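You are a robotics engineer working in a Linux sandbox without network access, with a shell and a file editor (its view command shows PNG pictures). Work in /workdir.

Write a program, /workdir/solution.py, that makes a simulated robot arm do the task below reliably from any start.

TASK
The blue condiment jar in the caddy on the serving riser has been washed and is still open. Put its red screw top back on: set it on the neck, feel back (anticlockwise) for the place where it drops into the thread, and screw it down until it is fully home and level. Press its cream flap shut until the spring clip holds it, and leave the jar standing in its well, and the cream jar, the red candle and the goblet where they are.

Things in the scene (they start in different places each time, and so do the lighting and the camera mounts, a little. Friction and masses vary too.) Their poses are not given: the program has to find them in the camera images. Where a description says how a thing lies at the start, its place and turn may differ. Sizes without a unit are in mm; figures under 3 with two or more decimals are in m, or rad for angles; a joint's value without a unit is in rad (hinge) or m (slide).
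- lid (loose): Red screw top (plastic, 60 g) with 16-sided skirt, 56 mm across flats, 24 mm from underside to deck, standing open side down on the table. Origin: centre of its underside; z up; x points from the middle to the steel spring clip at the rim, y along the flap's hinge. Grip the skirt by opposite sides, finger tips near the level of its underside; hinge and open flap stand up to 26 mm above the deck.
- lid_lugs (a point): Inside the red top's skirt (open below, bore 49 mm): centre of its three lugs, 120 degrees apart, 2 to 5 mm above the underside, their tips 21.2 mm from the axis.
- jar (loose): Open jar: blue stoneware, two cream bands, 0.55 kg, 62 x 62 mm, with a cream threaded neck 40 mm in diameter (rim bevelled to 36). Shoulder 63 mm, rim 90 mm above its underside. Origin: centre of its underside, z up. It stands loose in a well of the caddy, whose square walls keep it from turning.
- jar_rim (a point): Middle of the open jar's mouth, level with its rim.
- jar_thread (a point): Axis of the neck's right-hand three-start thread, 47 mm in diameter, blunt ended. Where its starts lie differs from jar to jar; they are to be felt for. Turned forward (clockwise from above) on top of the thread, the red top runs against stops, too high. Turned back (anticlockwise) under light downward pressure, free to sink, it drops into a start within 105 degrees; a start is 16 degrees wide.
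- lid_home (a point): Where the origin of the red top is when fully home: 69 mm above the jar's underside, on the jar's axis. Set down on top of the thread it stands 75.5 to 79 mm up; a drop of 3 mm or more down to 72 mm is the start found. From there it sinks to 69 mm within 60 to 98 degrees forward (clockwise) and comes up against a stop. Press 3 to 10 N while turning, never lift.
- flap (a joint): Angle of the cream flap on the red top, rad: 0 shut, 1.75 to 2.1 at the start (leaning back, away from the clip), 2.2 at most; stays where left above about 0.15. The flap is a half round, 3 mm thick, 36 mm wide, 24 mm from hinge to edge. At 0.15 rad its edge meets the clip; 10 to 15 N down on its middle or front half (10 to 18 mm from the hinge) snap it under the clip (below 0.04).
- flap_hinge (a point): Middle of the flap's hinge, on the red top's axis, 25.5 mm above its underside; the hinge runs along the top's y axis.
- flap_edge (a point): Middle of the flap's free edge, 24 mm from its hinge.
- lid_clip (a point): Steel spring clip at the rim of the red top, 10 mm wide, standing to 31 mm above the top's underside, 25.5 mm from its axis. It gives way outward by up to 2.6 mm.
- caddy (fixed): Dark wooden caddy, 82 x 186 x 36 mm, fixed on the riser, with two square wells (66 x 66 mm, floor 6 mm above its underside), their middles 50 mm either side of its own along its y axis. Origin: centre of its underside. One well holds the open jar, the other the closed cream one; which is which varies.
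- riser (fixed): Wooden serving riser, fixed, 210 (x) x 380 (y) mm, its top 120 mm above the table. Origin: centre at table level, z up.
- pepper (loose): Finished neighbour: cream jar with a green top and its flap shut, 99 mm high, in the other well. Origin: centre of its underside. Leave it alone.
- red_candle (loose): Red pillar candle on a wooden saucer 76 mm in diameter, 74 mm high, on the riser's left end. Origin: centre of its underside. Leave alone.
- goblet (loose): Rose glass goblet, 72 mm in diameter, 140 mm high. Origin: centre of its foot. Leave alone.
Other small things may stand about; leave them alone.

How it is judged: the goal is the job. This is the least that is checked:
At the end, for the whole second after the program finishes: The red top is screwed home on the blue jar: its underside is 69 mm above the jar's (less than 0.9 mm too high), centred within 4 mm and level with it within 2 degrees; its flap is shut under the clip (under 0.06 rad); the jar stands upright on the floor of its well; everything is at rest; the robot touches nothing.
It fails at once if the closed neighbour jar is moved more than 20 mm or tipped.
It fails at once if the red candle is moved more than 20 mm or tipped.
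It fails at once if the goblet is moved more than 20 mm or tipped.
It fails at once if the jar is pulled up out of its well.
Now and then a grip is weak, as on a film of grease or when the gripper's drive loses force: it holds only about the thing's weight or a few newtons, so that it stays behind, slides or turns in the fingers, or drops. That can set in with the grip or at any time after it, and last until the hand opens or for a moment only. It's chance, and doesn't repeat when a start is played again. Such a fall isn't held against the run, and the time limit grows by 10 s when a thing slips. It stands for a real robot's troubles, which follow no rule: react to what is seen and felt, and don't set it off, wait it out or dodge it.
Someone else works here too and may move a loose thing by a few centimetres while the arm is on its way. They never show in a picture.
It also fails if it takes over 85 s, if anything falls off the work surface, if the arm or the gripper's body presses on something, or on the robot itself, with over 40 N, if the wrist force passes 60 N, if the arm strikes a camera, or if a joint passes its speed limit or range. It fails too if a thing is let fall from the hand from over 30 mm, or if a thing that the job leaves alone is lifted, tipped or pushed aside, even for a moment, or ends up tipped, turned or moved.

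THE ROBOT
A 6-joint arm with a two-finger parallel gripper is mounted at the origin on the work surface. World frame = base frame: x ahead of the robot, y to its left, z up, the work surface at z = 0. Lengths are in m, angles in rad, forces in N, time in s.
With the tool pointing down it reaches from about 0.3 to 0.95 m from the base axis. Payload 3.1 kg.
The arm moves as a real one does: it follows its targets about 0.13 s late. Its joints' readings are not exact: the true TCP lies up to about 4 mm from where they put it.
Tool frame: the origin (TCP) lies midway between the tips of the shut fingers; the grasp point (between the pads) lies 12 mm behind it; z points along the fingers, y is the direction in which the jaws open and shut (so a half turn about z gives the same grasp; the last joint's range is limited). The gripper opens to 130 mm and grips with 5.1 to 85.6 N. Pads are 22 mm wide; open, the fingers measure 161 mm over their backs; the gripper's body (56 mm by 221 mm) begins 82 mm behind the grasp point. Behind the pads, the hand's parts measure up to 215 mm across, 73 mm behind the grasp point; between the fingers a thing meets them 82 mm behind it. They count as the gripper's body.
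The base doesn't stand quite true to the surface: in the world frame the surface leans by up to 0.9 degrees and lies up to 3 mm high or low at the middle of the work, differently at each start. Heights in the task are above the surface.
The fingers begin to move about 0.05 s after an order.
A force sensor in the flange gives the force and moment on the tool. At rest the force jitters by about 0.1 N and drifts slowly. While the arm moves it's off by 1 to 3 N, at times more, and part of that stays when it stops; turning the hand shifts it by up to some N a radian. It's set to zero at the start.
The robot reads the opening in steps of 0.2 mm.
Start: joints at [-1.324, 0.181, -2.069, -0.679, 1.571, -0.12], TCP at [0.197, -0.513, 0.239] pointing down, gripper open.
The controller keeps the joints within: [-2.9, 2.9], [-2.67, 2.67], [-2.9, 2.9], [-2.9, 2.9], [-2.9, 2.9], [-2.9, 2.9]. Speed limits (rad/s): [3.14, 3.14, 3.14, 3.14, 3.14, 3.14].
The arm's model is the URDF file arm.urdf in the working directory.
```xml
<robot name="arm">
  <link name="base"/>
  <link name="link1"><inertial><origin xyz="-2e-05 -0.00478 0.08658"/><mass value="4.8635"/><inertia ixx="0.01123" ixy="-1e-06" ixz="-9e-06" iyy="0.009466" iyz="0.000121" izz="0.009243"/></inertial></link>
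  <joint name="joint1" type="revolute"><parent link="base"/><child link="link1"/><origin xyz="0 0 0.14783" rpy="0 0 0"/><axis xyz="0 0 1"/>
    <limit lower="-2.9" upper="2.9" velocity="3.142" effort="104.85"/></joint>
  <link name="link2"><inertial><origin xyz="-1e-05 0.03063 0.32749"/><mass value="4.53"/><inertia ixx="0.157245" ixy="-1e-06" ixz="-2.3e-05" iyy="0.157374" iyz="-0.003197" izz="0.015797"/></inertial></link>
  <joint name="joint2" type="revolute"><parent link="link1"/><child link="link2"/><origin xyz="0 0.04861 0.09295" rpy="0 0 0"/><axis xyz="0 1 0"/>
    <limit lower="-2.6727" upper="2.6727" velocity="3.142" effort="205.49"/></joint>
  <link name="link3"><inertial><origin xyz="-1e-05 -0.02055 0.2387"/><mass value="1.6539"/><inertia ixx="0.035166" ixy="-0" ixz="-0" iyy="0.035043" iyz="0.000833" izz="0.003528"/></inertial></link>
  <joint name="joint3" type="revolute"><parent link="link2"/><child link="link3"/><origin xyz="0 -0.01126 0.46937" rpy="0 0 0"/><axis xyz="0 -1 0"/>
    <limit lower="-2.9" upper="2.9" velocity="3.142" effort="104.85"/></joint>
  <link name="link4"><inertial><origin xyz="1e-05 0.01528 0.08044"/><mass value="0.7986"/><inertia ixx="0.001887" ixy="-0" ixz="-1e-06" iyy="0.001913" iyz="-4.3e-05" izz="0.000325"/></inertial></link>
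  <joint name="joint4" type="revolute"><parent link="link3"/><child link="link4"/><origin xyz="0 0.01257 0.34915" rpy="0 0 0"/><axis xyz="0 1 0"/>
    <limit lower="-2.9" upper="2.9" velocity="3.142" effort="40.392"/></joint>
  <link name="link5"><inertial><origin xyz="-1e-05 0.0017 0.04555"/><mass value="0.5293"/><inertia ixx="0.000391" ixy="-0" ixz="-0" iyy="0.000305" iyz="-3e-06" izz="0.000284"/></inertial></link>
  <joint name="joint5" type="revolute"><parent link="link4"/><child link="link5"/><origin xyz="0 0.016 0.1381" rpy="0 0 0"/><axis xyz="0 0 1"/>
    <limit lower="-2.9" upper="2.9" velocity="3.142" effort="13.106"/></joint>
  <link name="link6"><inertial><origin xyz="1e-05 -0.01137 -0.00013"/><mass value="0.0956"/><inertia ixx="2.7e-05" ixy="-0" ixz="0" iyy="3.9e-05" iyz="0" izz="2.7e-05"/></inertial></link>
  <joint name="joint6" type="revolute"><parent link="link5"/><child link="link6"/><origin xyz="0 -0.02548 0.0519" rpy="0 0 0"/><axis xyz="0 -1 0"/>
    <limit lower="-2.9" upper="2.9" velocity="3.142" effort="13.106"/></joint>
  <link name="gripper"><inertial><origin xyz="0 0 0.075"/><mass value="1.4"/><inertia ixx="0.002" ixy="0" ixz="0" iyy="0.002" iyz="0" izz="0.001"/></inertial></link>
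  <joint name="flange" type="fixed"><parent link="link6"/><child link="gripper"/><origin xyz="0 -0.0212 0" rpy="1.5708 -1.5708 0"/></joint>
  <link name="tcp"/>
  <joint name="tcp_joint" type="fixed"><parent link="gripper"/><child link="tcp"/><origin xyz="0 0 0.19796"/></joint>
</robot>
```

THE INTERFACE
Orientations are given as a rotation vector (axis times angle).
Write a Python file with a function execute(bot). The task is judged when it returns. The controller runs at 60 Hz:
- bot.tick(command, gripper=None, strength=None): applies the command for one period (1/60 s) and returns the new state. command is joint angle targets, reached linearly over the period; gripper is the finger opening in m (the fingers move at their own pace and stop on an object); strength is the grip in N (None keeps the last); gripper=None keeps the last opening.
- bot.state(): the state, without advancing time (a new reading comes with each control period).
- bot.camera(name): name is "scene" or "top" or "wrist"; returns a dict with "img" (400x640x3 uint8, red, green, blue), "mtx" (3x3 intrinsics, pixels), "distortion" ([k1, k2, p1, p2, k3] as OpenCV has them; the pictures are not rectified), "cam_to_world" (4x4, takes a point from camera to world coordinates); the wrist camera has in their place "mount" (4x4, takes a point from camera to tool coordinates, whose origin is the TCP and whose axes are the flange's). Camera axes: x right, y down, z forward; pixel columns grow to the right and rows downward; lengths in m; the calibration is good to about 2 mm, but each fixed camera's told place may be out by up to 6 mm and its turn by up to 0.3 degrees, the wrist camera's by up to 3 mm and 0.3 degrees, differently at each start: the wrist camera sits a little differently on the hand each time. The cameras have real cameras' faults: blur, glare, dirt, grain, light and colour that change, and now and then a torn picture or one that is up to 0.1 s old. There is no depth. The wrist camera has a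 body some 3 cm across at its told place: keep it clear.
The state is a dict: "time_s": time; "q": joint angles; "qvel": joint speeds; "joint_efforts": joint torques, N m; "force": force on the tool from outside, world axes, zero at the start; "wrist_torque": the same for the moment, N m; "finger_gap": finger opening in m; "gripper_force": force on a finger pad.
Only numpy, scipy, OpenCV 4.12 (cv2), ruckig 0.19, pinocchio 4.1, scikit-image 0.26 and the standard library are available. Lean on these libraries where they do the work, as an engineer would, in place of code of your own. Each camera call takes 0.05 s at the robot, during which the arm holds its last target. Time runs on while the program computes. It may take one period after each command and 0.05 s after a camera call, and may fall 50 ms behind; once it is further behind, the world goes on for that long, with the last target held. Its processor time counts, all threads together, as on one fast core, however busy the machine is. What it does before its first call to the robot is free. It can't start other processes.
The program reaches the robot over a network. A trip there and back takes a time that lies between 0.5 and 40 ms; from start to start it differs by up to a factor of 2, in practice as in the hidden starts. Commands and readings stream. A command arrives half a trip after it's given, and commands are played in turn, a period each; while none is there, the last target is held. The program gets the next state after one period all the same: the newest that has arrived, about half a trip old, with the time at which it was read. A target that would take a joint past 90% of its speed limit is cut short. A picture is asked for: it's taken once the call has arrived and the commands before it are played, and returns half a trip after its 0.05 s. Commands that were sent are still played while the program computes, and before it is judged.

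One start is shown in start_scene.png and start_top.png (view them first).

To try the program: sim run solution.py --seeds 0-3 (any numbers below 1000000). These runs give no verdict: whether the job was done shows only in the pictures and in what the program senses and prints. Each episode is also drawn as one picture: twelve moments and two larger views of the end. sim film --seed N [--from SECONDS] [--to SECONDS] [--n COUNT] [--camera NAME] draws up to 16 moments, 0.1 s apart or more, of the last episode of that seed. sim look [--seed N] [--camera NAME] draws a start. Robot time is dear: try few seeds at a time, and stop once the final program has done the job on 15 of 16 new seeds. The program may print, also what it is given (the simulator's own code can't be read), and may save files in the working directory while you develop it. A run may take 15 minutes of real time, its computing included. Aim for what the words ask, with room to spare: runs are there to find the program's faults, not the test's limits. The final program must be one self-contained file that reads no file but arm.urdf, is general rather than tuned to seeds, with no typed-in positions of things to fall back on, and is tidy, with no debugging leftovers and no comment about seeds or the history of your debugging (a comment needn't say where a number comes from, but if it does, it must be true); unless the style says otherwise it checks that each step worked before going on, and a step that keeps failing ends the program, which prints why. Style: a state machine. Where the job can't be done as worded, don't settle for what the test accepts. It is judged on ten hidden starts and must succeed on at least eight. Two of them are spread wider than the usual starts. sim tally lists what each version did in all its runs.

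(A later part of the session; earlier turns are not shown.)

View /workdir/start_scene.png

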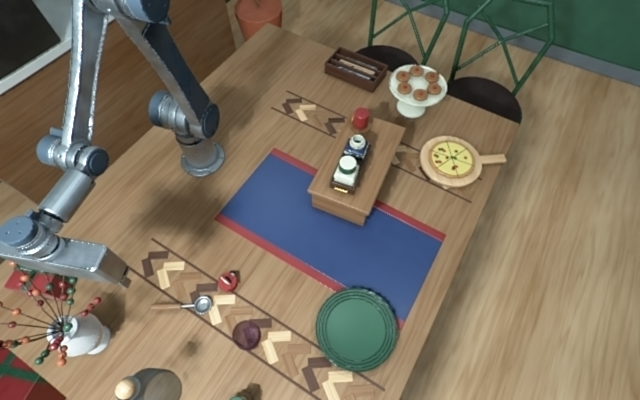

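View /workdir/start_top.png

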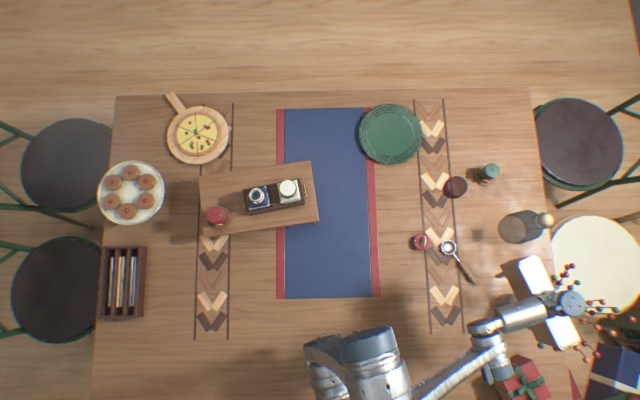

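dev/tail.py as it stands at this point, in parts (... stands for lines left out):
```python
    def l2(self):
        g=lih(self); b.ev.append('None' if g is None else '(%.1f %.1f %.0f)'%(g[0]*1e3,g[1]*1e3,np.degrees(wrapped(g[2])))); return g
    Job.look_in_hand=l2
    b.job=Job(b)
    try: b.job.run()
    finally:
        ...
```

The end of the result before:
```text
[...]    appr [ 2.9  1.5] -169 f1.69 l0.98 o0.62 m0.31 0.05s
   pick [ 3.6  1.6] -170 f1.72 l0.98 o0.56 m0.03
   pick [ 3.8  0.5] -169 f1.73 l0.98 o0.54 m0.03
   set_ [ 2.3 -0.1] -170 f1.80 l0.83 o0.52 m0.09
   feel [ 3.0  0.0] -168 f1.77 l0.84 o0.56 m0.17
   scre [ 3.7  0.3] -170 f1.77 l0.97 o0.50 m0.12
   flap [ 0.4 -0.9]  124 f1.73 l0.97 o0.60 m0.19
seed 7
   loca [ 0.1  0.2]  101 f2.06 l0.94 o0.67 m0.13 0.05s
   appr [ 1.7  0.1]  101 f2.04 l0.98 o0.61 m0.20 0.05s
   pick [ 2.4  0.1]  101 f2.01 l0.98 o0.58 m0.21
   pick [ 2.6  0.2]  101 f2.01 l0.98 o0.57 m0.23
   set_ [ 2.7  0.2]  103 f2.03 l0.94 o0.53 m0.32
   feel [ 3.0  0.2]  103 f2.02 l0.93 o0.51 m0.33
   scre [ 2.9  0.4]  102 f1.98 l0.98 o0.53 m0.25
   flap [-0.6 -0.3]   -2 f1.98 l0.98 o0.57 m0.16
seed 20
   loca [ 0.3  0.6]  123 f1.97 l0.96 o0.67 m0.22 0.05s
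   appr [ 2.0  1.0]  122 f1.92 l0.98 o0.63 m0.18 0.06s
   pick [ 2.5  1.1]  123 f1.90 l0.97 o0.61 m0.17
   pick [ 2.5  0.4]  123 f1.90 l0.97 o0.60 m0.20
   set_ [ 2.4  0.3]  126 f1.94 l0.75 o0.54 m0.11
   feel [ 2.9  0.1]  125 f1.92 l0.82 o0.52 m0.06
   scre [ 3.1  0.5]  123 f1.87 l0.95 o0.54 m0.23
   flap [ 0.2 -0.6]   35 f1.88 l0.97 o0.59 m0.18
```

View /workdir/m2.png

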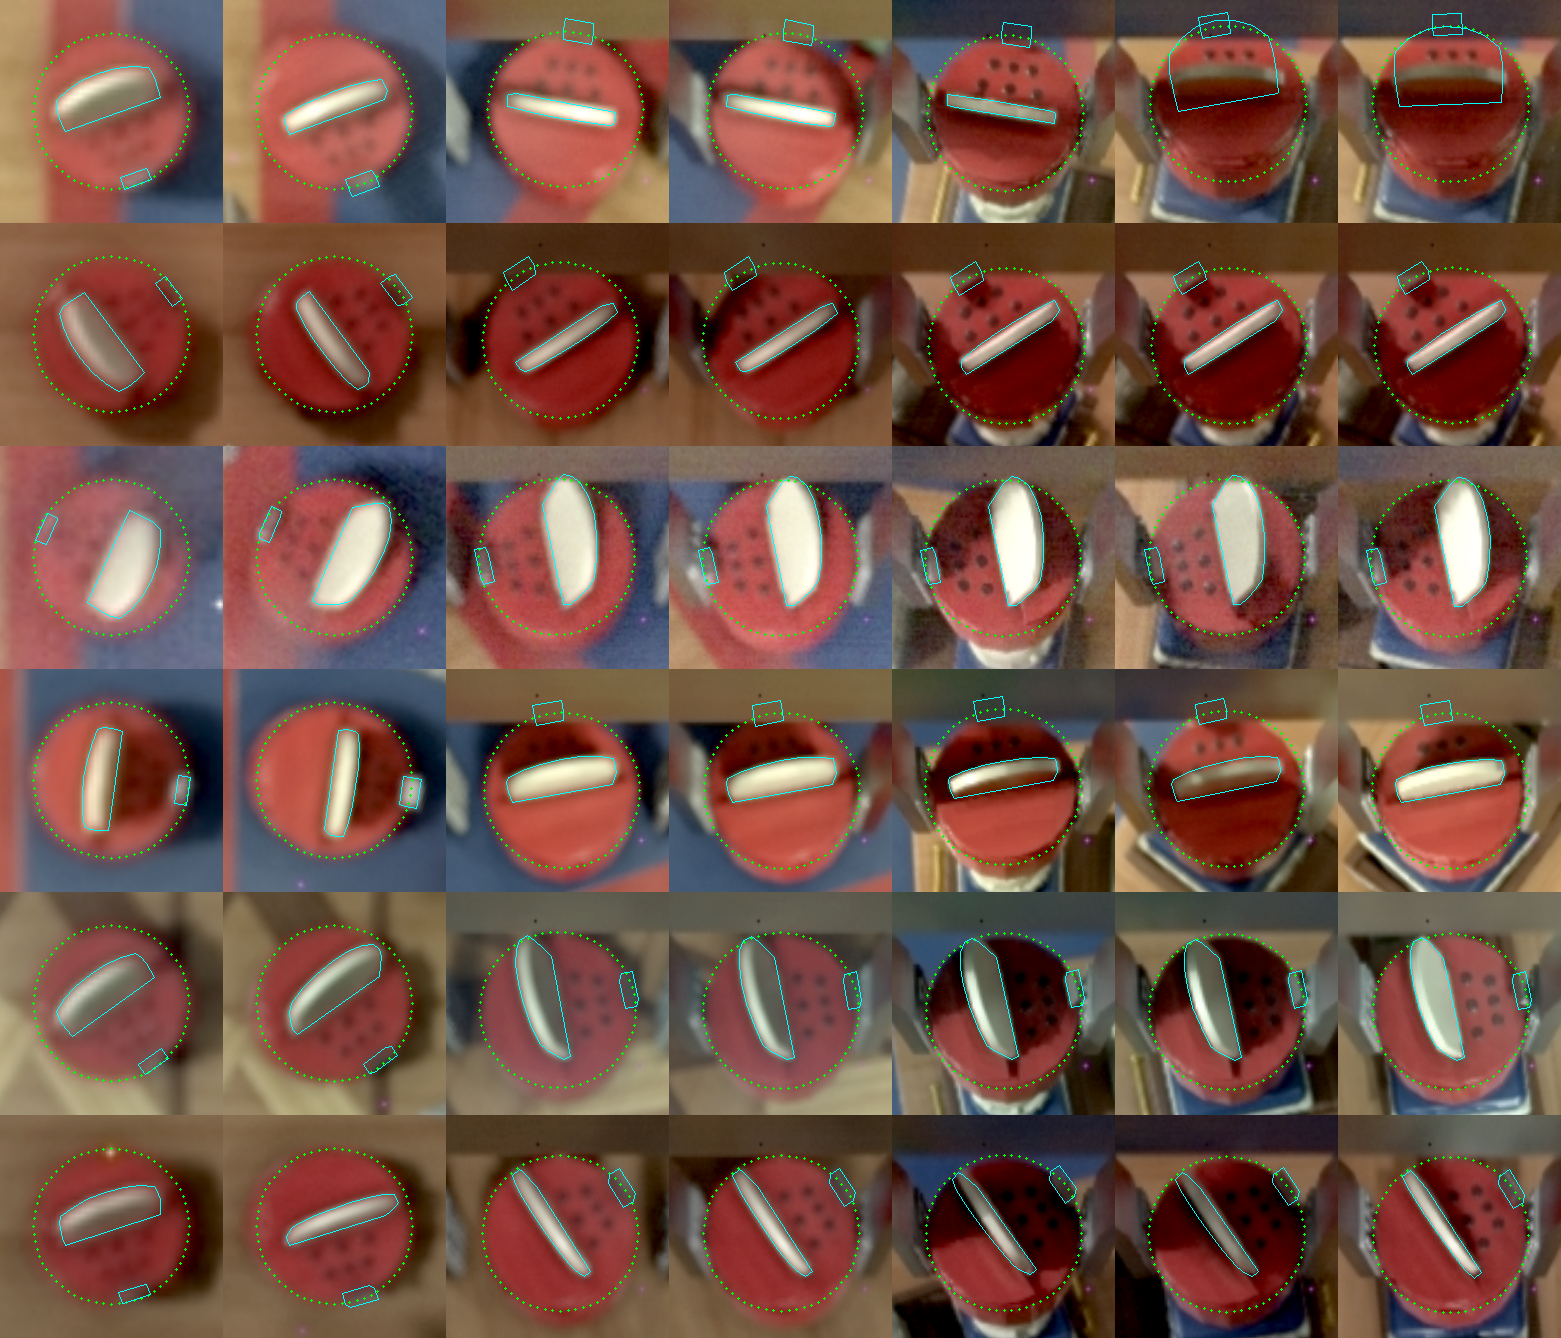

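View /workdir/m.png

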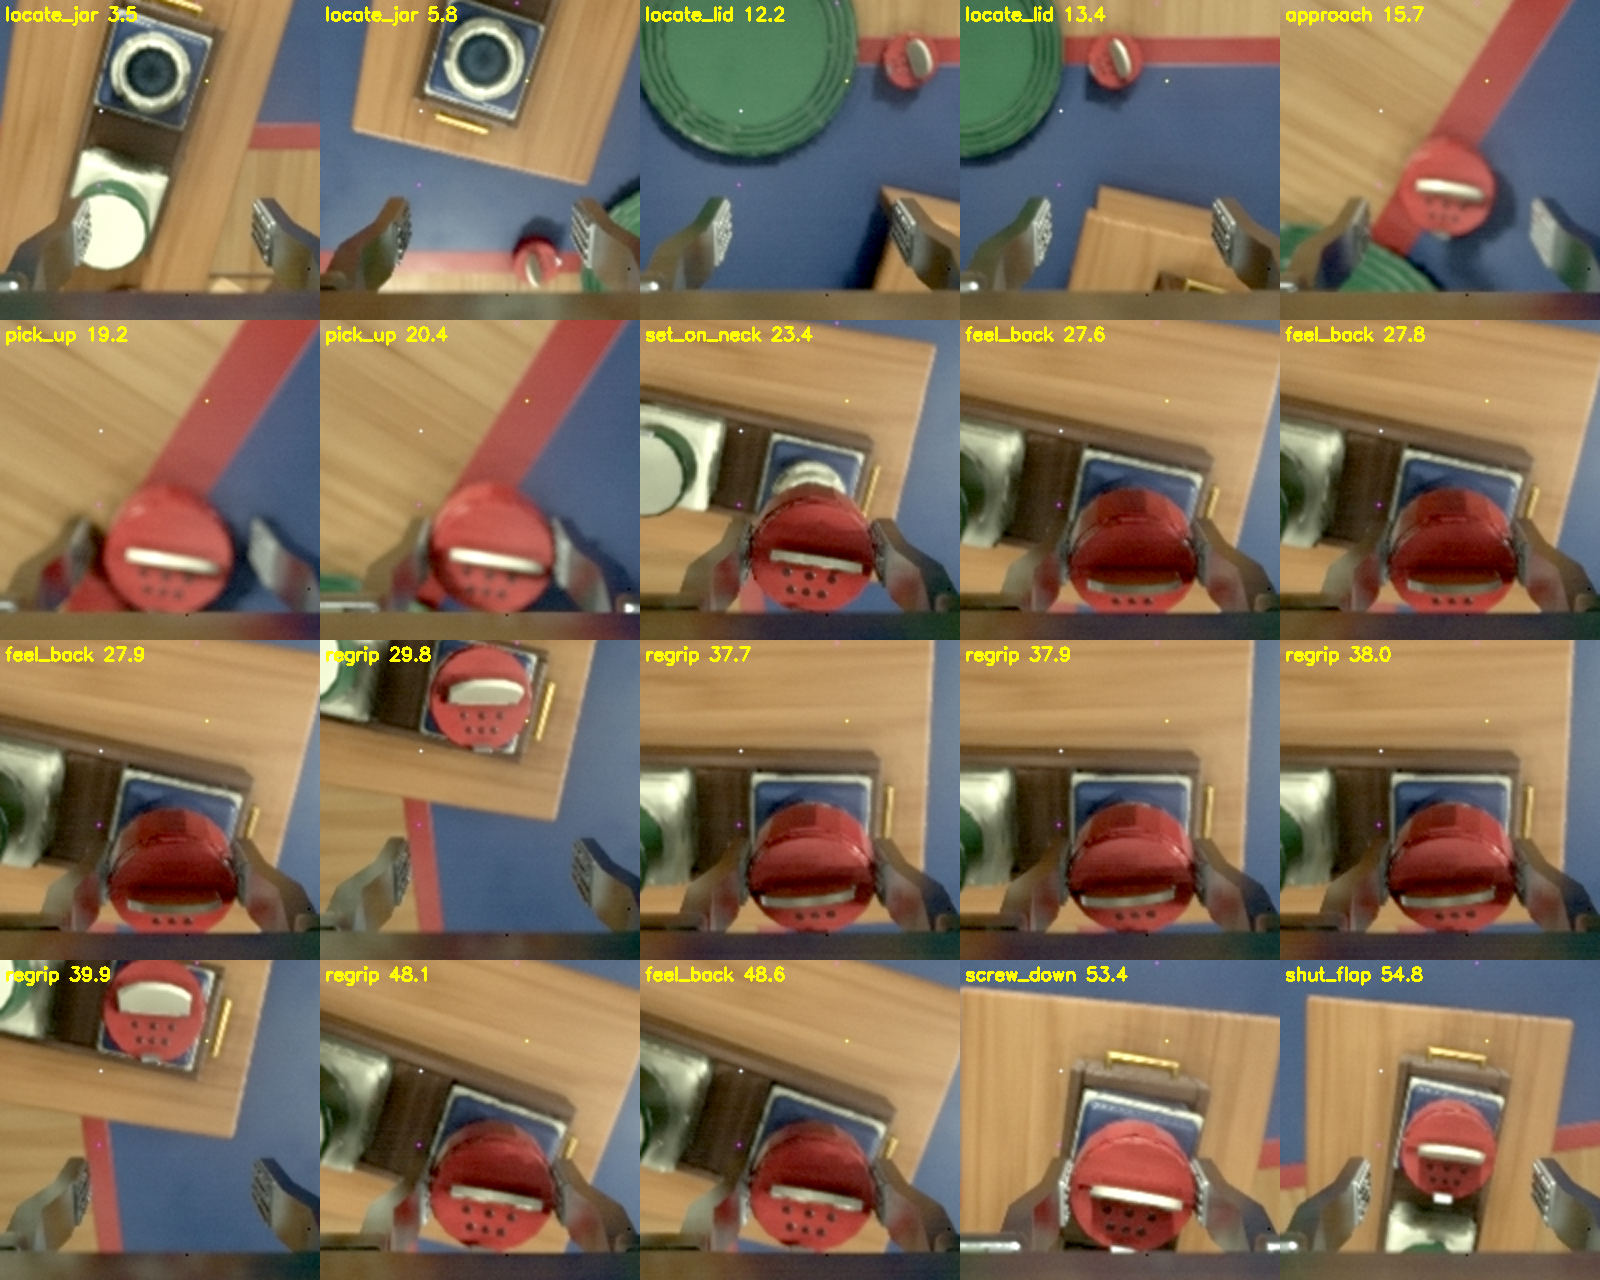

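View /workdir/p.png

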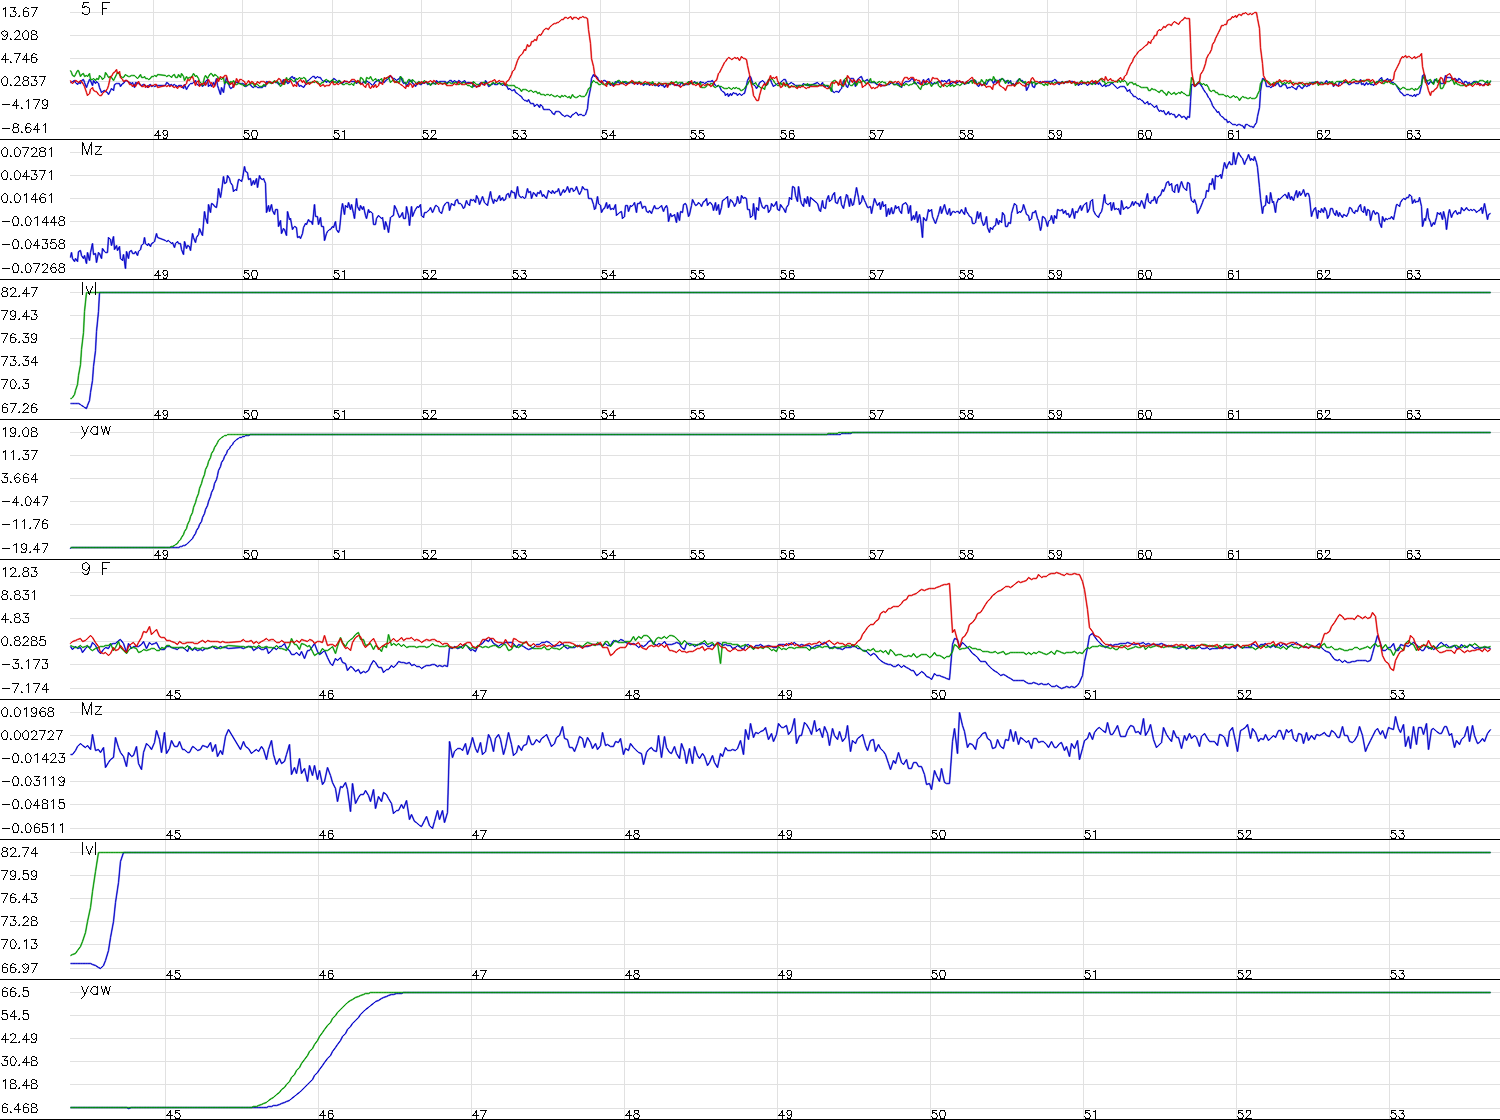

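```bash
cd /workdir; python3 dev/tr.py 11 set_on_neck,feel_back,regrip g; python3 - <<'E'
import pickle,numpy as np
for s in (11,5,6,20):
    log,pics,_=pickle.load(open(f'/workdir/data/s{s}.pkl','rb'))
    print(s,[(round(l['time_s'],1),round(l['gripper_force'],1),l['finger_gap']) for l in log if l['tag'] in('carry','set_on_neck')][::60])
E
grep -A2 "^seed 11" o.txt; cat > dev/f6.py <<'E'
import sys,pickle; sys.path.insert(0,'.')
from solution import *
log,pics,inf=pickle.load(open('data/s6.pkl','rb'))
p=[p for p in pics if p['tag']=='locate_lid'][1]; v=View(p,p['T']@p['M']); near=v.eye[:2]; base=inf['floor']-.126
wide = Grid(near, .115, 0.002); red = v.shade(wide, base + DECK, RED, 0.0015)
for g in find_circles(wide, np.maximum(red, np.percentile(red, 30)), LID_RADIUS, 4):
    f=LidFit(v,g,base); q=f.best_pose(None); print(g,q,f.likeness(q),f.outline.support(q[:2]))
E
python3 dev/f6.py
```

View /workdir/p.png

```text
11 [(20.4, 15.9, 0.056280000000000004), (21.4, 15.9, 0.056280000000000004), (22.4, 15.8, 0.056280000000000004), (23.5, 15.9, 0.056280000000000004), (24.5, 15.9, 0.056280000000000004), (25.5, 15.9, 0.056280000000000004), (26.5, 15.9, 0.05586)]
5 [(20.6, 45.0, 0.05586), (21.6, 45.0, 0.05586), (22.6, 45.0, 0.05586), (23.6, 45.0, 0.05586), (24.8, 45.0, 0.05586), (25.8, 45.0, 0.05586), (26.8, 45.0, 0.05586), (27.8, 45.0, 0.05586), (28.8, 45.0, 0.05586)]
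6 [(25.2, 45.0, 0.05586), (26.2, 45.0, 0.05586), (27.2, 45.0, 0.05586), (28.2, 45.0, 0.05586), (29.2, 45.0, 0.05586), (30.2, 45.0, 0.05586)]
20 [(19.1, 45.0, 0.05586), (20.1, 45.0, 0.05586), (21.1, 45.0, 0.05586), (22.1, 45.0, 0.05586), (23.1, 45.0, 0.05586), (24.1, 45.0, 0.05586)]
seed 11: ran (64.83 s, 0.28 s of it while the program computed)
  peaks (forces smoothed over 0.04 s; joint_speed as a share of its limit): {'wrist_N': 13.8, 'joint_speed': 0.73}
  printed:
--
seed 11 drawn, picture: /workdir/pics/film_48_11.png
seed 20 drawn, picture: /workdir/pics/film_48_20.png
seed 21 drawn, picture: /workdir/pics/film_48_21.png
[ 0.52452407 -0.15564453] [ 0.5354979  -0.17329744  4.71419954  0.02140612] 0.8206360340118408 0.20582777
[ 0.45852407 -0.16564453] [ 0.4589599  -0.17207015  7.84810493  3.07273324] 0.7900578379631042 0.38943687
[ 0.56652407 -0.16364453] [ 0.56514395 -0.17065478  4.76410551  0.17354119] 0.7782370448112488 0.39043307
[ 0.61452407 -0.16764453] [ 0.61238672 -0.17268837  4.7271881   0.09276137] 0.8168373107910156 0.3731491
```

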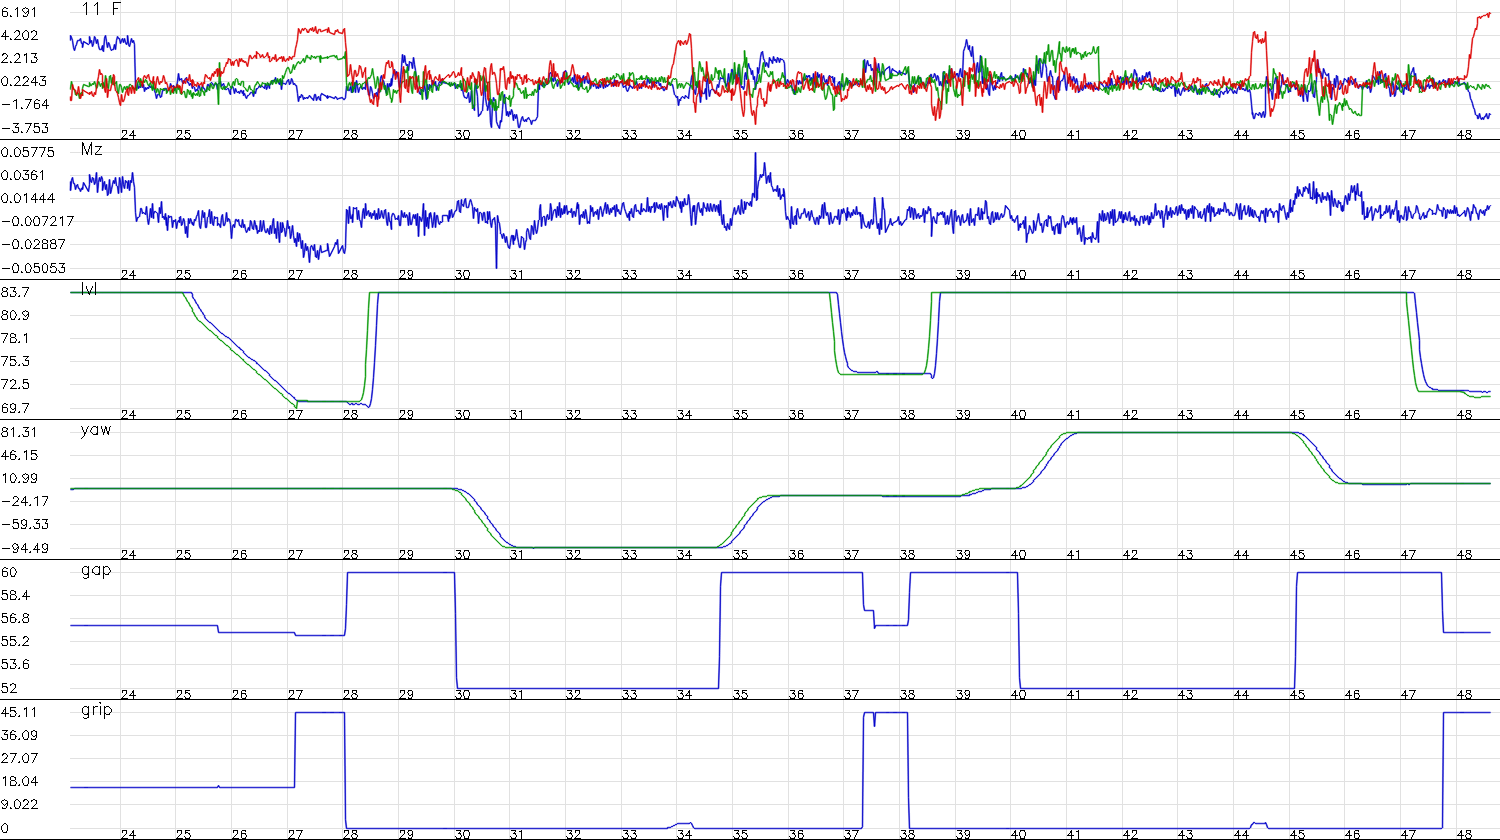

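```bash
cd /workdir; python3 - <<'E'
s=open('solution.py').read()
def rep(a,b):
    global s
    assert s.count(a)==1,(s.count(a),a); s=s.replace(a,b)

# --- detection
a=s.index("def lid_score"); b=s.index("def goblet_score")
s=s[:a]+'''def lid_score(view, grid, base):
    """How much each cell looks like the middle of a red patch of the top's size standing at this height."""
    red = view.shade(grid, base + DECK, RED, 0.002)
    red = np.maximum(red, np.median(red))
    flap_filled = cv2.morphologyEx(red, cv2.MORPH_CLOSE, grid.disc(0.03))
    return cv2.erode(flap_filled, grid.disc(0.04)) - np.median(grid.ring(red, 0.042), axis=-1)


'''+s[b:]
rep("lid_score(view, 0)","lid_score(view, WORK_AREA, 0)")
rep("        score = np.where(on_riser, lid_score(view, self.table + RISER_TOP), lid_score(view, self.table))\n",
    "        score = np.where(on_riser, *(lid_score(view, WORK_AREA, self.table + height) for height in (RISER_TOP, 0)))\n")
a=s.index("    def refined"); b=s.index("# ---------------------------------------------------------------- room for the hand")
s=s[:a]+'''    def refined(self, headings, flaps=(0.1, 1.1, 1.75, 2.05)):
        start = max((np.array([*self.centre, heading, flap]) for heading in headings for flap in flaps), key=self.likeness)
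        scale = np.array([0.002, 0.002, 0.1, 0.1])
        limits = [(None, None)] * 3 + [(np.array([-0.05, 2.25]) - start[3]) / scale[3]]
        fit = optimize.minimize(lambda step: -self.score(start + scale * step), np.zeros(4), method="Nelder-Mead", bounds=limits,
                                options={"initial_simplex": np.eye(5, 4), "xatol": 0.05, "fatol": 0.001, "maxfev": 160})
        return start + scale * fit.x

    def best_pose(self):
        """The flap looks much the same from behind, so the clip helps to decide which way the top faces."""
        first = self.refined(np.radians(np.arange(0, 360, 15)))
        return max(first, self.refined([first[2] + np.pi]), key=lambda pose: self.score(pose) + 0.3 * self.clip_shows(pose))


def see_lid(view, near, base, reach):
    """The top, if it stands upright at this height within `reach` of `near`, or None."""
    wide = Grid(near, reach + 0.04, 0.002)
    red = view.shade(wide, base + DECK, RED, 0.0015)
    guesses = find_circles(wide, np.maximum(red, np.median(red)), LID_RADIUS, 4)
    guesses += wide.peaks(wide.blur(lid_score(view, wide, base), 0.003), 2)
    fits = [LidFit(view, guess, base) for guess in guesses if np.abs(guess - near).max() < reach]
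    for fit in sorted(fits, key=lambda fit: -fit.outline.support(fit.centre))[:2]:
        pose = fit.best_pose()
        if fit.likeness(pose) > 0.65 and fit.outline.support(pose[:2]) > 0.44 and fit.contrast > 0.1:
            return Lid(pose[:2], base, *pose[2:])
    return None


def track_lid(view, expected):
    """The top, if it is within a few millimetres of where it is expected, or None."""
    fit = LidFit(view, expected.centre, expected.base)
    pose = fit.refined([expected.heading], [expected.flap])
    if fit.likeness(pose) > 0.6 and fit.outline.support(pose[:2]) > 0.3 and abs(pose[3] - expected.flap) < 0.6:
        return Lid(pose[:2], expected.base, *pose[2:])
    return None


'''+s[b:]
rep('''        self.paleness = np.clip((deck_red - red) / (deck_red - flap_red + 1e-6), 0, 1).astype(np.float32)
''','''        self.contrast = deck_red - flap_red
        self.paleness = np.clip((deck_red - red) / (self.contrast + 1e-6), 0, 1).astype(np.float32)
''')

# --- job
rep("    PICK_UP = auto()\n","    LOWER = auto()\n    PICK_UP = auto()\n")
a=s.index("class Job:")
s=s[:a]+'''class Job:
    def __init__(self, bot):
        self.arm = Arm(bot)
        self.arm.deadline = TIME_LIMIT - 2.5
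        self.setbacks = Counter()
        self.jar = None                     # the jar's axis
        self.floor = JAR_FLOOR              # height of the jar's underside
        self.riser = None
        self.known = self.sensed = None     # obstacles as points: from models, and from stereo
        self.places = []                    # where the top may be, the likeliest first
        self.lid = None                     # the top as last seen standing free
        self.grip = None                    # the top's (x, y, heading) in the frame that turns with the hand
        self.grip_gap = None                # None while the hand is open
        self.offset = 0.0                   # best guess of the held top's true x in that frame
        self.eased = np.zeros(2)            # how far the hand has given way sideways on the jar
        self.carrying = False

    def run(self):
        handlers = {
            State.SURVEY: self.survey, State.LOCATE_JAR: self.locate_jar, State.LOCATE_LID: self.locate_lid,
            State.APPROACH: self.approach, State.LOWER: self.lower, State.PICK_UP: self.pick_up,
            State.CARRY: self.carry, State.SET_ON_NECK: self.set_on_neck, State.FEEL_BACK: self.feel_back,
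            State.SCREW_DOWN: self.screw_down, State.SHUT_FLAP: self.shut_flap,
            State.SEARCH: self.search, State.REGRIP: self.regrip,
        }
        state = State.SURVEY
        try:
            while state is not State.DONE:
                try:
                    state = handlers[state]()
                except Setback as setback:
                    self.setbacks[state] += 1
                    if self.setbacks[state] >= MAX_SETBACKS:
                        raise GiveUp(f"it keeps failing: {setback}") from None
                    print(f"{self.arm.time:.1f} s, {state.name}: {setback}; resuming at {setback.resume.name}.")
                    state = setback.resume
            print("Done: the top is screwed home and its flap is shut.")
        except GiveUp as reason:
            print(f"Stopped in {state.name}: {reason}.")
        self.withdraw()

    # ---- the states, in their usual order

    def survey(self):
        """Find the jar, the riser, the goblet and likely places of the top with the fixed cameras."""
        arm, cells = self.arm, WORK_AREA.points()
        if self.riser is not None:
            arm.rise_to(TRAVEL_HEIGHT + 0.06)
            arm.move(arm.start[:2], arm.target[2], arm.start[3], gap=OPEN)
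            arm.settle()
        views = arm.fixed_views()
        self.jar, caddy = find_caddy(views)
        self.riser = find_riser(views, caddy)
        off_riser = self.riser.distance(cells) > 0
        self.places = WORK_AREA.peaks(agreed([lid_score(view, WORK_AREA, 0) for view in views]) * off_riser, 3)
        if not self.places:
            raise Setback("nothing red is to be seen on the table", State.SURVEY)
        off_lid = np.linalg.norm(cells - self.places[0], axis=-1) > LID_RADIUS + GOBLET_RADIUS
        goblets = WORK_AREA.peaks(agreed([goblet_score(view) for view in views]) * off_riser * off_lid, 1)
        self.known = np.vstack([at_height(self.riser.edge(), RISER_TOP),
                                at_height(caddy.edge(), JAR_FLOOR + NEIGHBOUR_HEIGHT),
                                *(at_height(goblet + GOBLET_RADIUS * RAYS, GOBLET_HEIGHT) for goblet in goblets)])
        return State.LOCATE_JAR

    def locate_jar(self):
        """Look down the neck twice, half a turn apart so that the camera mount's error cancels, and touch the rim."""
        arm = self.arm
        arm.rise_to(TRAVEL_HEIGHT + 0.06)
        necks = [self.jar]
        for yaw in (-np.pi / 2, np.pi / 2):
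            arm.move_camera_over(necks[-1], TRAVEL_HEIGHT, yaw, gap=OPEN)
            necks.append(arm.find(see_neck, necks[-1]))
            if necks[-1] is None:
                raise Setback("the jar's neck is not where it was seen", State.SURVEY)
        self.jar = np.mean(necks[1:], axis=0)
        mount_error = (self.jar - necks[-1]) @ arm.tool[:2, :2]
        if np.linalg.norm(mount_error) > 0.008:
            raise Setback("the two views of the jar's neck disagree", State.LOCATE_JAR)
        arm.mount[:2, 3] += mount_error

        arm.move(self.jar, JAR_FLOOR + RIM + 0.025, 0, gap=0.024)
        arm.move_to_height(JAR_FLOOR + RIM + 0.012)
        arm.tare()
        rim = arm.touch_down(JAR_FLOOR + RIM - 0.012)
        if rim is None:
            raise Setback("the jar's rim was not felt", State.LOCATE_JAR)
        self.floor = rim - RIM
        return State.LOCATE_LID

    def locate_lid(self):
        """Look down on the likeliest place of the top, and map what stands round it."""
        arm, place = self.arm, self.places.pop(0)
        base = self.surface_at(place)
        height = TRAVEL_HEIGHT + base - self.table
        aside = (0.12 if np.linalg.norm(place) < 0.65 else -0.12, 0)
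        arm.rise_to(TRAVEL_HEIGHT - 0.015)
        arm.move_camera_over(place + aside, height, -np.pi / 2, gap=OPEN)
        side_view = arm.look()
        arm.move_camera_over(place, height, -np.pi / 2)
        self.lid = arm.find(see_lid, place, base, 0.085)
        if self.lid is None:
            raise Setback("no upright top is to be seen here", State.LOCATE_LID if self.places else State.SEARCH)
        self.sensed = stereo_points([side_view, arm.view], self.lid.centre, base)
        self.places = [self.lid.centre]
        return State.APPROACH

    def approach(self):
        """Bring the open hand to just above the top, turned to where there is most room."""
        arm, lid = self.arm, self.lid
        yaw = choose_grasp(lid, self.known, self.sensed)
        if clearance(lid, yaw, self.known) < -0.003:
            raise Setback("there is no room for the hand round the top", State.LOCATE_LID)
        arm.move(lid.centre, max(TRAVEL_HEIGHT - 0.015, lid.base + 0.15), yaw)
        arm.move_to_height(lid.base + 0.064, speed=0.3)
        self.confirm_lid_place()
        return State.LOWER

    def lower(self):
        """Lower the fingers either side of the top until they feel the surface."""
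        arm, lid = self.arm, self.lid
        if not arm.guarded_move(lid.centre, lid.base + 0.012, speed=0.05):
            met = Rectangle(lid.centre, arm.target[3], np.array(HAND_PARTS[0][1])).edge()
            self.known = np.vstack([self.known, at_height(met[np.linalg.norm(met - lid.centre, axis=1) > 0.05], lid.base)])
            raise Setback("a finger met something on the way down", State.LOCATE_LID)
        arm.tare()
        surface = arm.touch_down(lid.base - 0.016)
        if surface is None:
            raise Setback("no surface was felt beside the top", State.LOCATE_LID)
        lid.base = surface
        arm.move_to_height(lid.base + GRIP_HEIGHT)
        return State.PICK_UP

    def pick_up(self):
        """Grip the skirt, lift the top a little, and check that it came along."""
        arm, lid = self.arm, self.lid
        self.let_go()
        offset = self.confirm_lid_place()
        self.squeeze(State.PICK_UP)
        self.grip[0] = offset @ unit(arm.pose[3])
        self.carrying = True
        arm.move_to_height(lid.base + GRIP_HEIGHT + 0.025, speed=0.1, unless=self.grip_failing)
        if not self.grip_holds(0.0035):
            self.put_back()
            raise self.slip("the top did not come up firmly with the hand", State.LOCATE_LID)
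        return State.CARRY

    def carry(self):
        arm, height = self.arm, self.table + TRAVEL_HEIGHT
        if not arm.move_to_height(height, speed=0.35, unless=self.grip_failing):
            self.put_back()
            raise self.slip("the grip failed while lifting", State.LOCATE_LID)
        if not arm.move(self.jar, height, self.working_yaw, speed=0.35, unless=self.dropped):
            raise self.slip("the top fell from the hand", State.SEARCH)
        return State.SET_ON_NECK

    def set_on_neck(self):
        """Lower the top over the neck until it rests on the thread."""
        arm, yaw, above_rim = self.arm, self.working_yaw, self.floor + RIM + GRIP_HEIGHT
        firm = self.grip_holds(0.0035)
        if firm:
            # The picture and the aim of the grasp are about equally good guides to the offset.
            self.offset = self.grip[0] / 2
        hanging = 0.004 if firm else DECK       # a top that has slid may hang this much lower
        arm.move(self.over_jar(yaw), above_rim + hanging, yaw, speed=0.1, unless=self.dropped)
        if self.dropped():
            raise self.slip("the top fell from the hand", State.REGRIP)
        arm.tare()
        resting = arm.touch_down(self.floor + ON_THREAD[1] + GRIP_HEIGHT + 0.002, speed=0.012) is not None
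        self.carrying = False
        if not firm or self.grip_failing():
            raise self.slip("the top is not held firmly", State.REGRIP)
        if not resting:
            arm.touch_down(self.floor + HOME + GRIP_HEIGHT, speed=0.006)
        self.bear_down()
        if self.level > ON_THREAD[1] + 2 * LEVEL_ERROR:
            raise Setback("the top has caught on the rim", State.REGRIP)
        return State.FEEL_BACK

    def feel_back(self):
        """Turn anticlockwise under light pressure until the top drops into a start of the thread."""
        self.turn(0.45, np.radians(125), until=lambda: self.level < ENGAGED)
        self.bear_down()
        if not self.grip_holds(0.0035):
            raise self.slip("the top has shifted in the fingers", State.REGRIP)
        if self.level > ENGAGED:
            raise Setback("no start of the thread was felt", State.REGRIP)
        return State.SCREW_DOWN

    def screw_down(self):
        """Turn clockwise up to the stop, and let go if the top is at the height of home."""
        limit = self.arm.target[3] - np.radians(120)
        stopped = self.turn(-0.5, self.arm.target[3] - limit, until=lambda: self.level < HOME + 0.0005)
        stopped = stopped or self.turn(-0.3, self.arm.target[3] - limit)
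        excess = self.level - HOME
        if not stopped:
            raise self.slip("the top met no stop, so it has turned in the fingers", State.REGRIP)
        if not self.grip_holds(0.0035):
            raise self.slip("the top has shifted in the fingers", State.REGRIP)
        if excess > LEVEL_ERROR:
            raise Setback(f"the top stopped {1e3 * excess:.1f} mm too high", State.REGRIP)
        self.let_go()
        return State.SHUT_FLAP

    def shut_flap(self):
        """Push the flap over with the shut fingers, press it under the clip, and feel how high it lies."""
        arm, base = self.arm, self.floor + HOME
        arm.rise_to(base + 0.064)
        if self.setbacks[State.SHUT_FLAP]:
            arm.move_camera_over(self.jar, base + 0.064, self.working_yaw, gap=OPEN)
        lid = arm.find(see_lid, self.jar, base, 0.02)
        if lid is None:
            raise Setback("the top is not to be seen on the jar", State.SHUT_FLAP)
        yaw = self.working_yaw + wrapped(lid.heading - self.working_yaw, np.pi)
        behind = lid.centre - (0.02 + PAD_HALF) * unit(lid.heading)
        pressing = lid.centre + (0.0175 - PAD_HALF) * unit(lid.heading)
        sweep, shut = base + CLIP_TOP + 0.0035, base + SHUT_FLAP
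        arm.move(behind, arm.target[2], yaw, gap=0.0)
        if not (arm.guarded_move(behind, sweep, speed=0.06) and arm.guarded_move(pressing, sweep, speed=0.05)):
            raise Setback("the flap would not fold over", State.SHUT_FLAP)

        arm.tare()
        start, pressed, press = arm.time, 0, FLAP_PRESS + 2 * self.setbacks[State.SHUT_FLAP]
        while pressed < 1 and arm.time < start + 5 and arm.pose[2] > shut - 0.004:
            force = arm.wrench[2]
            arm.step(arm.target - (0, 0, np.clip(0.0007 * (press - force), -0.007, 0.007) * PERIOD, 0))
            pressed += (force > press - 1) / 30 + (force > 10 and arm.pose[2] < shut + 0.0005) / 4
        arm.move_to_height(arm.pose[2] + 0.005)
        arm.tare()
        felt = arm.touch_down(shut - 0.004, speed=0.006)
        if felt is None or felt < shut - 0.0015:
            raise Setback("the finger tips missed the flap", State.SHUT_FLAP)
        if felt > shut + 0.0006:
            # A flap that rests on the clip lies over 2 mm high; anything else points to the thread.
            on_clip = 0.0018 < felt - shut < 0.0035 and self.setbacks[State.SHUT_FLAP] != 1
            raise Setback(f"the flap lies {1e3 * (felt - shut):.1f} mm too high",
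                          State.SHUT_FLAP if on_clip else State.REGRIP)
        return State.DONE

    # ---- the states that recover from a slip

    def search(self):
        """Look for the top from high up, on the table and on the riser."""
        arm = self.arm
        self.let_go()
        arm.rise_to(TRAVEL_HEIGHT)
        if self.setbacks[State.SEARCH]:
            spot = self.riser.centre + 0.22 * unit(-self.setbacks[State.SEARCH] * np.pi / 2 * (-1) ** (self.setbacks[State.SEARCH] + 1))
        else:
            spot = arm.target[:2]
        arm.move_camera_over(spot, TRAVEL_HEIGHT + 0.08, -np.pi / 2, gap=OPEN)
        view, on_riser = arm.look(), self.riser.distance(WORK_AREA.points()) < 0
        score = np.where(on_riser, *(lid_score(view, WORK_AREA, self.table + height) for height in (RISER_TOP, 0)))
        if see_lid(view, self.jar, self.floor + ENGAGED, 0.012) is not None and not self.setbacks[State.REGRIP]:
            return State.REGRIP
        self.places = [place for place in WORK_AREA.peaks(WORK_AREA.blur(score, 0.004), 5)
                       if see_lid(view, place, self.surface_at(place), 0.025) is not None]
        if not self.places:
            raise Setback("no upright top is to be seen", State.SEARCH)
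        return State.LOCATE_LID

    def regrip(self):
        """Let go of the top on the neck, see how it stands, feel how high, and take hold of it afresh."""
        arm = self.arm
        clear = self.floor + ON_THREAD[1] + 0.058
        self.let_go()
        arm.rise_to(clear)
        arm.move_camera_over(self.jar, clear, self.working_yaw, gap=OPEN)
        self.lid = lid = arm.find(see_lid, self.jar, self.floor + ENGAGED, 0.03)
        if lid is None or np.linalg.norm(lid.centre - self.jar) > 0.012:
            raise Setback("the top is not on the neck", State.SEARCH)

        # One finger touches the deck on the side that the flap leaves free; the other is beyond the skirt.
        free_side = lid.heading + (0 if lid.flap > np.pi / 2 else np.pi)
        probe = lid.centre + 0.03 * unit(free_side)
        arm.move(probe, clear, self.working_yaw + wrapped(free_side + np.pi / 2 - self.working_yaw, np.pi), gap=0.024)
        arm.guarded_move(probe, self.floor + ON_THREAD[1] + DECK + 0.005, speed=0.04)
        arm.tare()
        deck = arm.touch_down(self.floor + HOME + DECK - 0.003)
        if deck is None:
            raise Setback("the finger missed the top's deck", State.REGRIP)

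        arm.rise_to(clear)
        arm.move(lid.centre, clear, nearest_flats(lid, self.working_yaw), gap=OPEN)
        if not arm.guarded_move(lid.centre, deck - DECK + GRIP_HEIGHT, speed=0.07):
            raise Setback("a finger met something on the way down", State.REGRIP)
        arm.tare()
        self.squeeze(State.REGRIP)
        self.eased = lid.centre - self.jar
        if not self.grip_holds(0.0045):
            self.turn(0.3, np.radians(8))       # lets a lug that rides high drop in after the others
            raise Setback("the top sits askew on the neck", State.REGRIP)
        self.bear_down()
        return State.FEEL_BACK

    # ---- what the states share

    @property
    def table(self):
        return self.floor - JAR_FLOOR

    @property
    def level(self):
        """Height of the held top's underside above the jar's."""
        return self.arm.pose[2] - GRIP_HEIGHT - self.floor

    @property
    def working_yaw(self):
        """Yaw over the jar that leaves the last joint room to turn both ways."""
        return np.arctan2(self.jar[1], self.jar[0]) - 0.25

    def surface_at(self, place):
        return self.table + (RISER_TOP if self.riser.distance(place) < 0 else 0)

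    def over_jar(self, yaw):
        """Where the hand must be, at this yaw, for the held top to be on the jar's axis."""
        return self.jar + self.eased - self.offset * unit(yaw)

    def confirm_lid_place(self):
        """Check that nobody has moved the top since it was located; returns how far off it looks."""
        lid = self.arm.find(track_lid, self.lid)
        if lid is None or np.linalg.norm(lid.centre - self.lid.centre) > 0.007:
            raise Setback("the top has been moved", State.LOCATE_LID)
        return lid.centre - self.lid.centre

    def squeeze(self, resume):
        arm = self.arm
        arm.wait(0.4, gap=SQUEEZED)
        self.grip, self.grip_gap = np.array([0, 0, self.lid.heading - arm.pose[3]]), arm.gap
        self.offset, self.eased = 0.0, np.zeros(2)
        if abs(arm.gap - 2 * LID_RADIUS) > 0.003:
            raise Setback("the fingers did not close on the skirt", resume)
        if self.grip_failing():
            raise Setback("the grip is weak", resume)

    def let_go(self):
        if self.grip_gap is not None:
            self.arm.wait(0.3, gap=OPEN)
        self.grip_gap, self.carrying = None, False

    def put_back(self):
        """Set the top down again where it was picked up, unless it has already left the hand."""
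        arm, lid = self.arm, self.lid
        arm.move_to_height(min(arm.target[2], lid.base + GRIP_HEIGHT + DECK), speed=0.25, unless=self.dropped)
        if not self.dropped():
            arm.guarded_move(lid.centre, lid.base + GRIP_HEIGHT, speed=0.025)
        self.let_go()

    def dropped(self):
        return self.arm.gap < self.grip_gap - 0.004

    def grip_failing(self):
        return self.dropped() or max(self.arm.pad_forces) < 0.7 * GRIP_FORCE

    def grip_holds(self, tolerance):
        """Whether the top is felt and seen to sit in the hand as before. Sliding up or down shows as a shift along x."""
        arm = self.arm
        for _ in range(3):
            view = arm.look()
            if self.grip_failing():
                return False
            xy, z, yaw = arm.pose[:2], *arm.pose[2:]
            expected = Lid(xy + turned(yaw) @ self.grip[:2], z - GRIP_HEIGHT, yaw + self.grip[2], self.lid.flap)
            lid = track_lid(view, expected)
            if lid is not None and np.linalg.norm(lid.centre - expected.centre) < tolerance \\
                    and abs(lid.heading - expected.heading) < 0.75 * LID_SIDE:
                self.grip = np.append((lid.centre - xy) @ turned(yaw), lid.heading - yaw)
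                return True
        return False

    def slip(self, reason, resume):
        self.arm.deadline += SLIP_ALLOWANCE
        return Setback(reason, resume)

    def press(self, rate):
        """One period of pressing lightly on the jar; the top turns at this rate only while the force is right."""
        arm = self.arm
        force, moment = arm.wrench[2], arm.wrench[3:5]
        turn = rate * np.clip(min(force - 2.5, 9.5 - force) / 1.5, 0, 1)
        climb = 0.0004 * (force - TURN_PRESS) - 0.003 * np.clip((2.5 - force) / 1.5, 0, 1)
        if self.level > HOME + 0.0005:
            climb += 0.002 * turn       # the thread rises by about 2 mm a radian
        # The sideways force is taken from the moments, whose zero shifts less as the hand turns.
        sideways = np.array([-moment[1], moment[0]]) / SENSOR_LEVER
        self.eased = np.clip(self.eased + 0.0006 * (sideways - np.clip(sideways, -1, 1)) * PERIOD, -0.006, 0.006)
        yaw = arm.target[3] + turn * PERIOD
        arm.step(np.array([*self.over_jar(yaw), arm.target[2] + climb * PERIOD, yaw]))
        if self.level < HOME - 2 * LEVEL_ERROR:
            raise self.slip("the top slid up between the fingers", State.REGRIP)
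        if self.grip_failing():
            raise self.slip("the grip has failed", State.REGRIP)

    def bear_down(self):
        """Let the top sink until it rests on something."""
        start, resting = self.arm.time, 0
        while resting < 8 and self.arm.time < start + 4:
            self.press(0)
            resting = resting + 1 if self.arm.wrench[2] > 3 else 0

    def turn(self, rate, angle, until=lambda: False):
        """Turn the top under light pressure, by this angle at most. Returns whether it ran against a stop."""
        arm = self.arm
        first, latest = arm.target[3], arm.time + 5 + 1.5 * angle / abs(rate)
        while abs(arm.target[3] - first) < angle and arm.time < latest and not until():
            self.press(rate)
            if -np.sign(rate) * arm.wrench[5] > STOP_TORQUE:
                arm.step(np.append(arm.target[:3], arm.pose[3]))
                return True
        return False

    def withdraw(self):
        """Leave the hand clear of everything, without letting a carried top fall."""
        arm = self.arm
        arm.deadline = np.inf
        if not self.carrying:
            self.let_go()
            arm.move_to_height(arm.target[2] + 0.04)
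        arm.settle()


def execute(bot):
    Job(bot).run()
'''
a=s.index("    def look(self)"); b=s.index("# ---------------------------------------------------------------- the job")
s=s[:a]+'''    def look(self):
        self.settle()
        self.view = View(self.bot.camera("wrist"), self.tool @ self.mount)
        return self.view

    def find(self, detect, *arguments):
        """Run a detector on up to three fresh wrist pictures; returns its first result, or None."""
        for _ in range(3):
            found = detect(self.look(), *arguments)
            if found is not None:
                return found
        return None


'''+s[b:]
rep("self.poses, self.wrenches = deque(maxlen=7), deque(maxlen=8)\n","self.poses, self.wrenches, self.pad_forces = deque(maxlen=7), deque(maxlen=8), deque(maxlen=4)\n        self.view = None\n")
rep("        self.target = self.pose.copy()\n","        self.start = self.target = self.pose.copy()\n")
rep('''state["wrist_torque"]))\n''','''state["wrist_torque"]))\n        self.pad_forces.append(state["gripper_force"])\n''')
rep("TURN_PRESS, FLAP_PRESS = 5.0, 13.5","TURN_PRESS, FLAP_PRESS = 5.0, 15.0")
rep('''        if self.setbacks[State.SEARCH]:
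            spot = self.riser.centre + 0.22 * unit(-self.setbacks[State.SEARCH] * np.pi / 2 * (-1) ** (self.setbacks[State.SEARCH] + 1))
        else:
            spot = arm.target[:2]
        arm.move_camera_over(spot, TRAVEL_HEIGHT + 0.08, -np.pi / 2, gap=OPEN)
''','''        spots = [arm.target[:2], *(self.riser.centre + side for side in ((0, -0.28), (0.14, 0), (0, 0.2)))]
        arm.move_camera_over(spots[self.setbacks[State.SEARCH]], TRAVEL_HEIGHT + 0.08, -np.pi / 2, gap=OPEN)
''')
open('solution.py','w').write(s)
t=open('dev/tail.py').read()
a=t.index("    lih=Job"); b=t.index("    b.job=Job(b)")
t=t[:a]+'''    gh=Job.grip_holds
    def l2(self,tol):
        r=gh(self,tol); g=self.grip; b.ev.append('(%.1f %.1f %.0f)'%(g[0]*1e3,g[1]*1e3,np.degrees(wrapped(g[2]))) if r else 'NOT HELD'); return r
    Job.grip_holds=l2
'''+t[b:]
open('dev/tail.py','w').write(t)
E
cat > dev/det.py <<'E'
# offline check of see_lid on saved pictures: must find the top from offset guesses, must not find one elsewhere
import sys,pickle,glob,time; sys.path.insert(0,'.')
from solution import *
rng=np.random.default_rng(0); n=bad=fp=nn=0; tt=[]
for f in sorted(glob.glob('data/s[0-9]*.pkl')):
    log,pics,inf=pickle.load(open(f,'rb')); base=inf['floor']-.126
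    G=[p for p in pics if p['tag']=='pick_up']; P=[p for p in pics if p['tag']=='locate_lid']
    if not G: continue
    p=P[-1]; v=View(p,p['T']@p['M']); L0=see_lid(v,v.eye[:2],base,.085)
    if L0 is None: print(f,'NONE'); continue
    for k in range(4):
        t=time.process_time(); L=see_lid(v,L0.centre+rng.uniform(-.06,.06,2),base,.085); tt.append(time.process_time()-t); n+=1
        if L is None or np.linalg.norm(L.centre-L0.centre)>.001 or abs(wrapped(L.heading-L0.heading))>.1: bad+=1; print(f,'off',L,L0)
    for k in range(8):
        near=L0.centre+.17*unit(k*np.pi/4); L=see_lid(v,near,base,.085); nn+=1
        if L is not None and np.linalg.norm(L.centre-L0.centre)>.005:
            ft=LidFit(v,L.centre,base); q=np.r_[L.centre,L.heading,L.flap]; fp+=1; print(f,'false',q.round(2),'%.2f %.2f %.2f'%(ft.likeness(q),ft.outline.support(q[:2]),ft.contrast))
    ft=LidFit(v,L0.centre,base); q=np.r_[L0.centre,L0.heading,L0.flap]; out='%s true %.2f %.2f %.2f'%(f,ft.likeness(q),ft.outline.support(q[:2]),ft.contrast)
    for p in [p for p in pics if p['tag'] in('shut_flap','regrip')][:1]:
        v=View(p,p['T']@p['M']); L=see_lid(v,inf['jar'],inf['floor']+HOME,.02)
        if L is None: out+=' flap NONE'
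        else: ft=LidFit(v,L.centre,L.base); q=np.r_[L.centre,L.heading,L.flap]; out+='  on jar %.2f %.2f %.2f'%(ft.likeness(q),ft.outline.support(q[:2]),ft.contrast)
    print(out)
print(bad,n,fp,nn,np.mean(tt))
E
python3 dev/det.py
```

```text
data/s0.pkl true 0.95 0.63 0.72  on jar 0.96 0.54 0.55
data/s1.pkl true 0.96 0.60 0.88  on jar 0.97 0.65 0.80
data/s11.pkl true 0.96 0.63 0.80  on jar 0.93 0.65 0.84
data/s2.pkl true 0.95 0.66 0.54  on jar 0.92 0.54 0.48
data/s20.pkl true 0.96 0.66 1.00  on jar 0.97 0.59 1.13
data/s21.pkl true 0.95 0.61 1.01  on jar 0.98 0.54 1.24
data/s27.pkl false [ 0.64 -0.17  4.7   0.16] 0.83 0.41 0.51
data/s27.pkl true 0.96 0.66 0.80  on jar 0.97 0.50 0.70
data/s3.pkl true 0.97 0.63 1.02  on jar 0.98 0.62 1.12
data/s4.pkl true 0.97 0.66 0.81  on jar 0.97 0.60 0.99
data/s5.pkl true 0.94 0.66 1.03  on jar 0.98 0.64 1.13
data/s6.pkl true 0.93 0.62 0.66  on jar 0.98 0.57 0.80
data/s7.pkl true 0.94 0.67 0.81  on jar 0.98 0.57 0.87
data/s8.pkl true 0.97 0.61 0.79  on jar 0.98 0.61 0.98
data/s9.pkl true 0.97 0.66 0.70  on jar 0.94 0.63 0.47
0 56 1 112 0.07349557891071419
```

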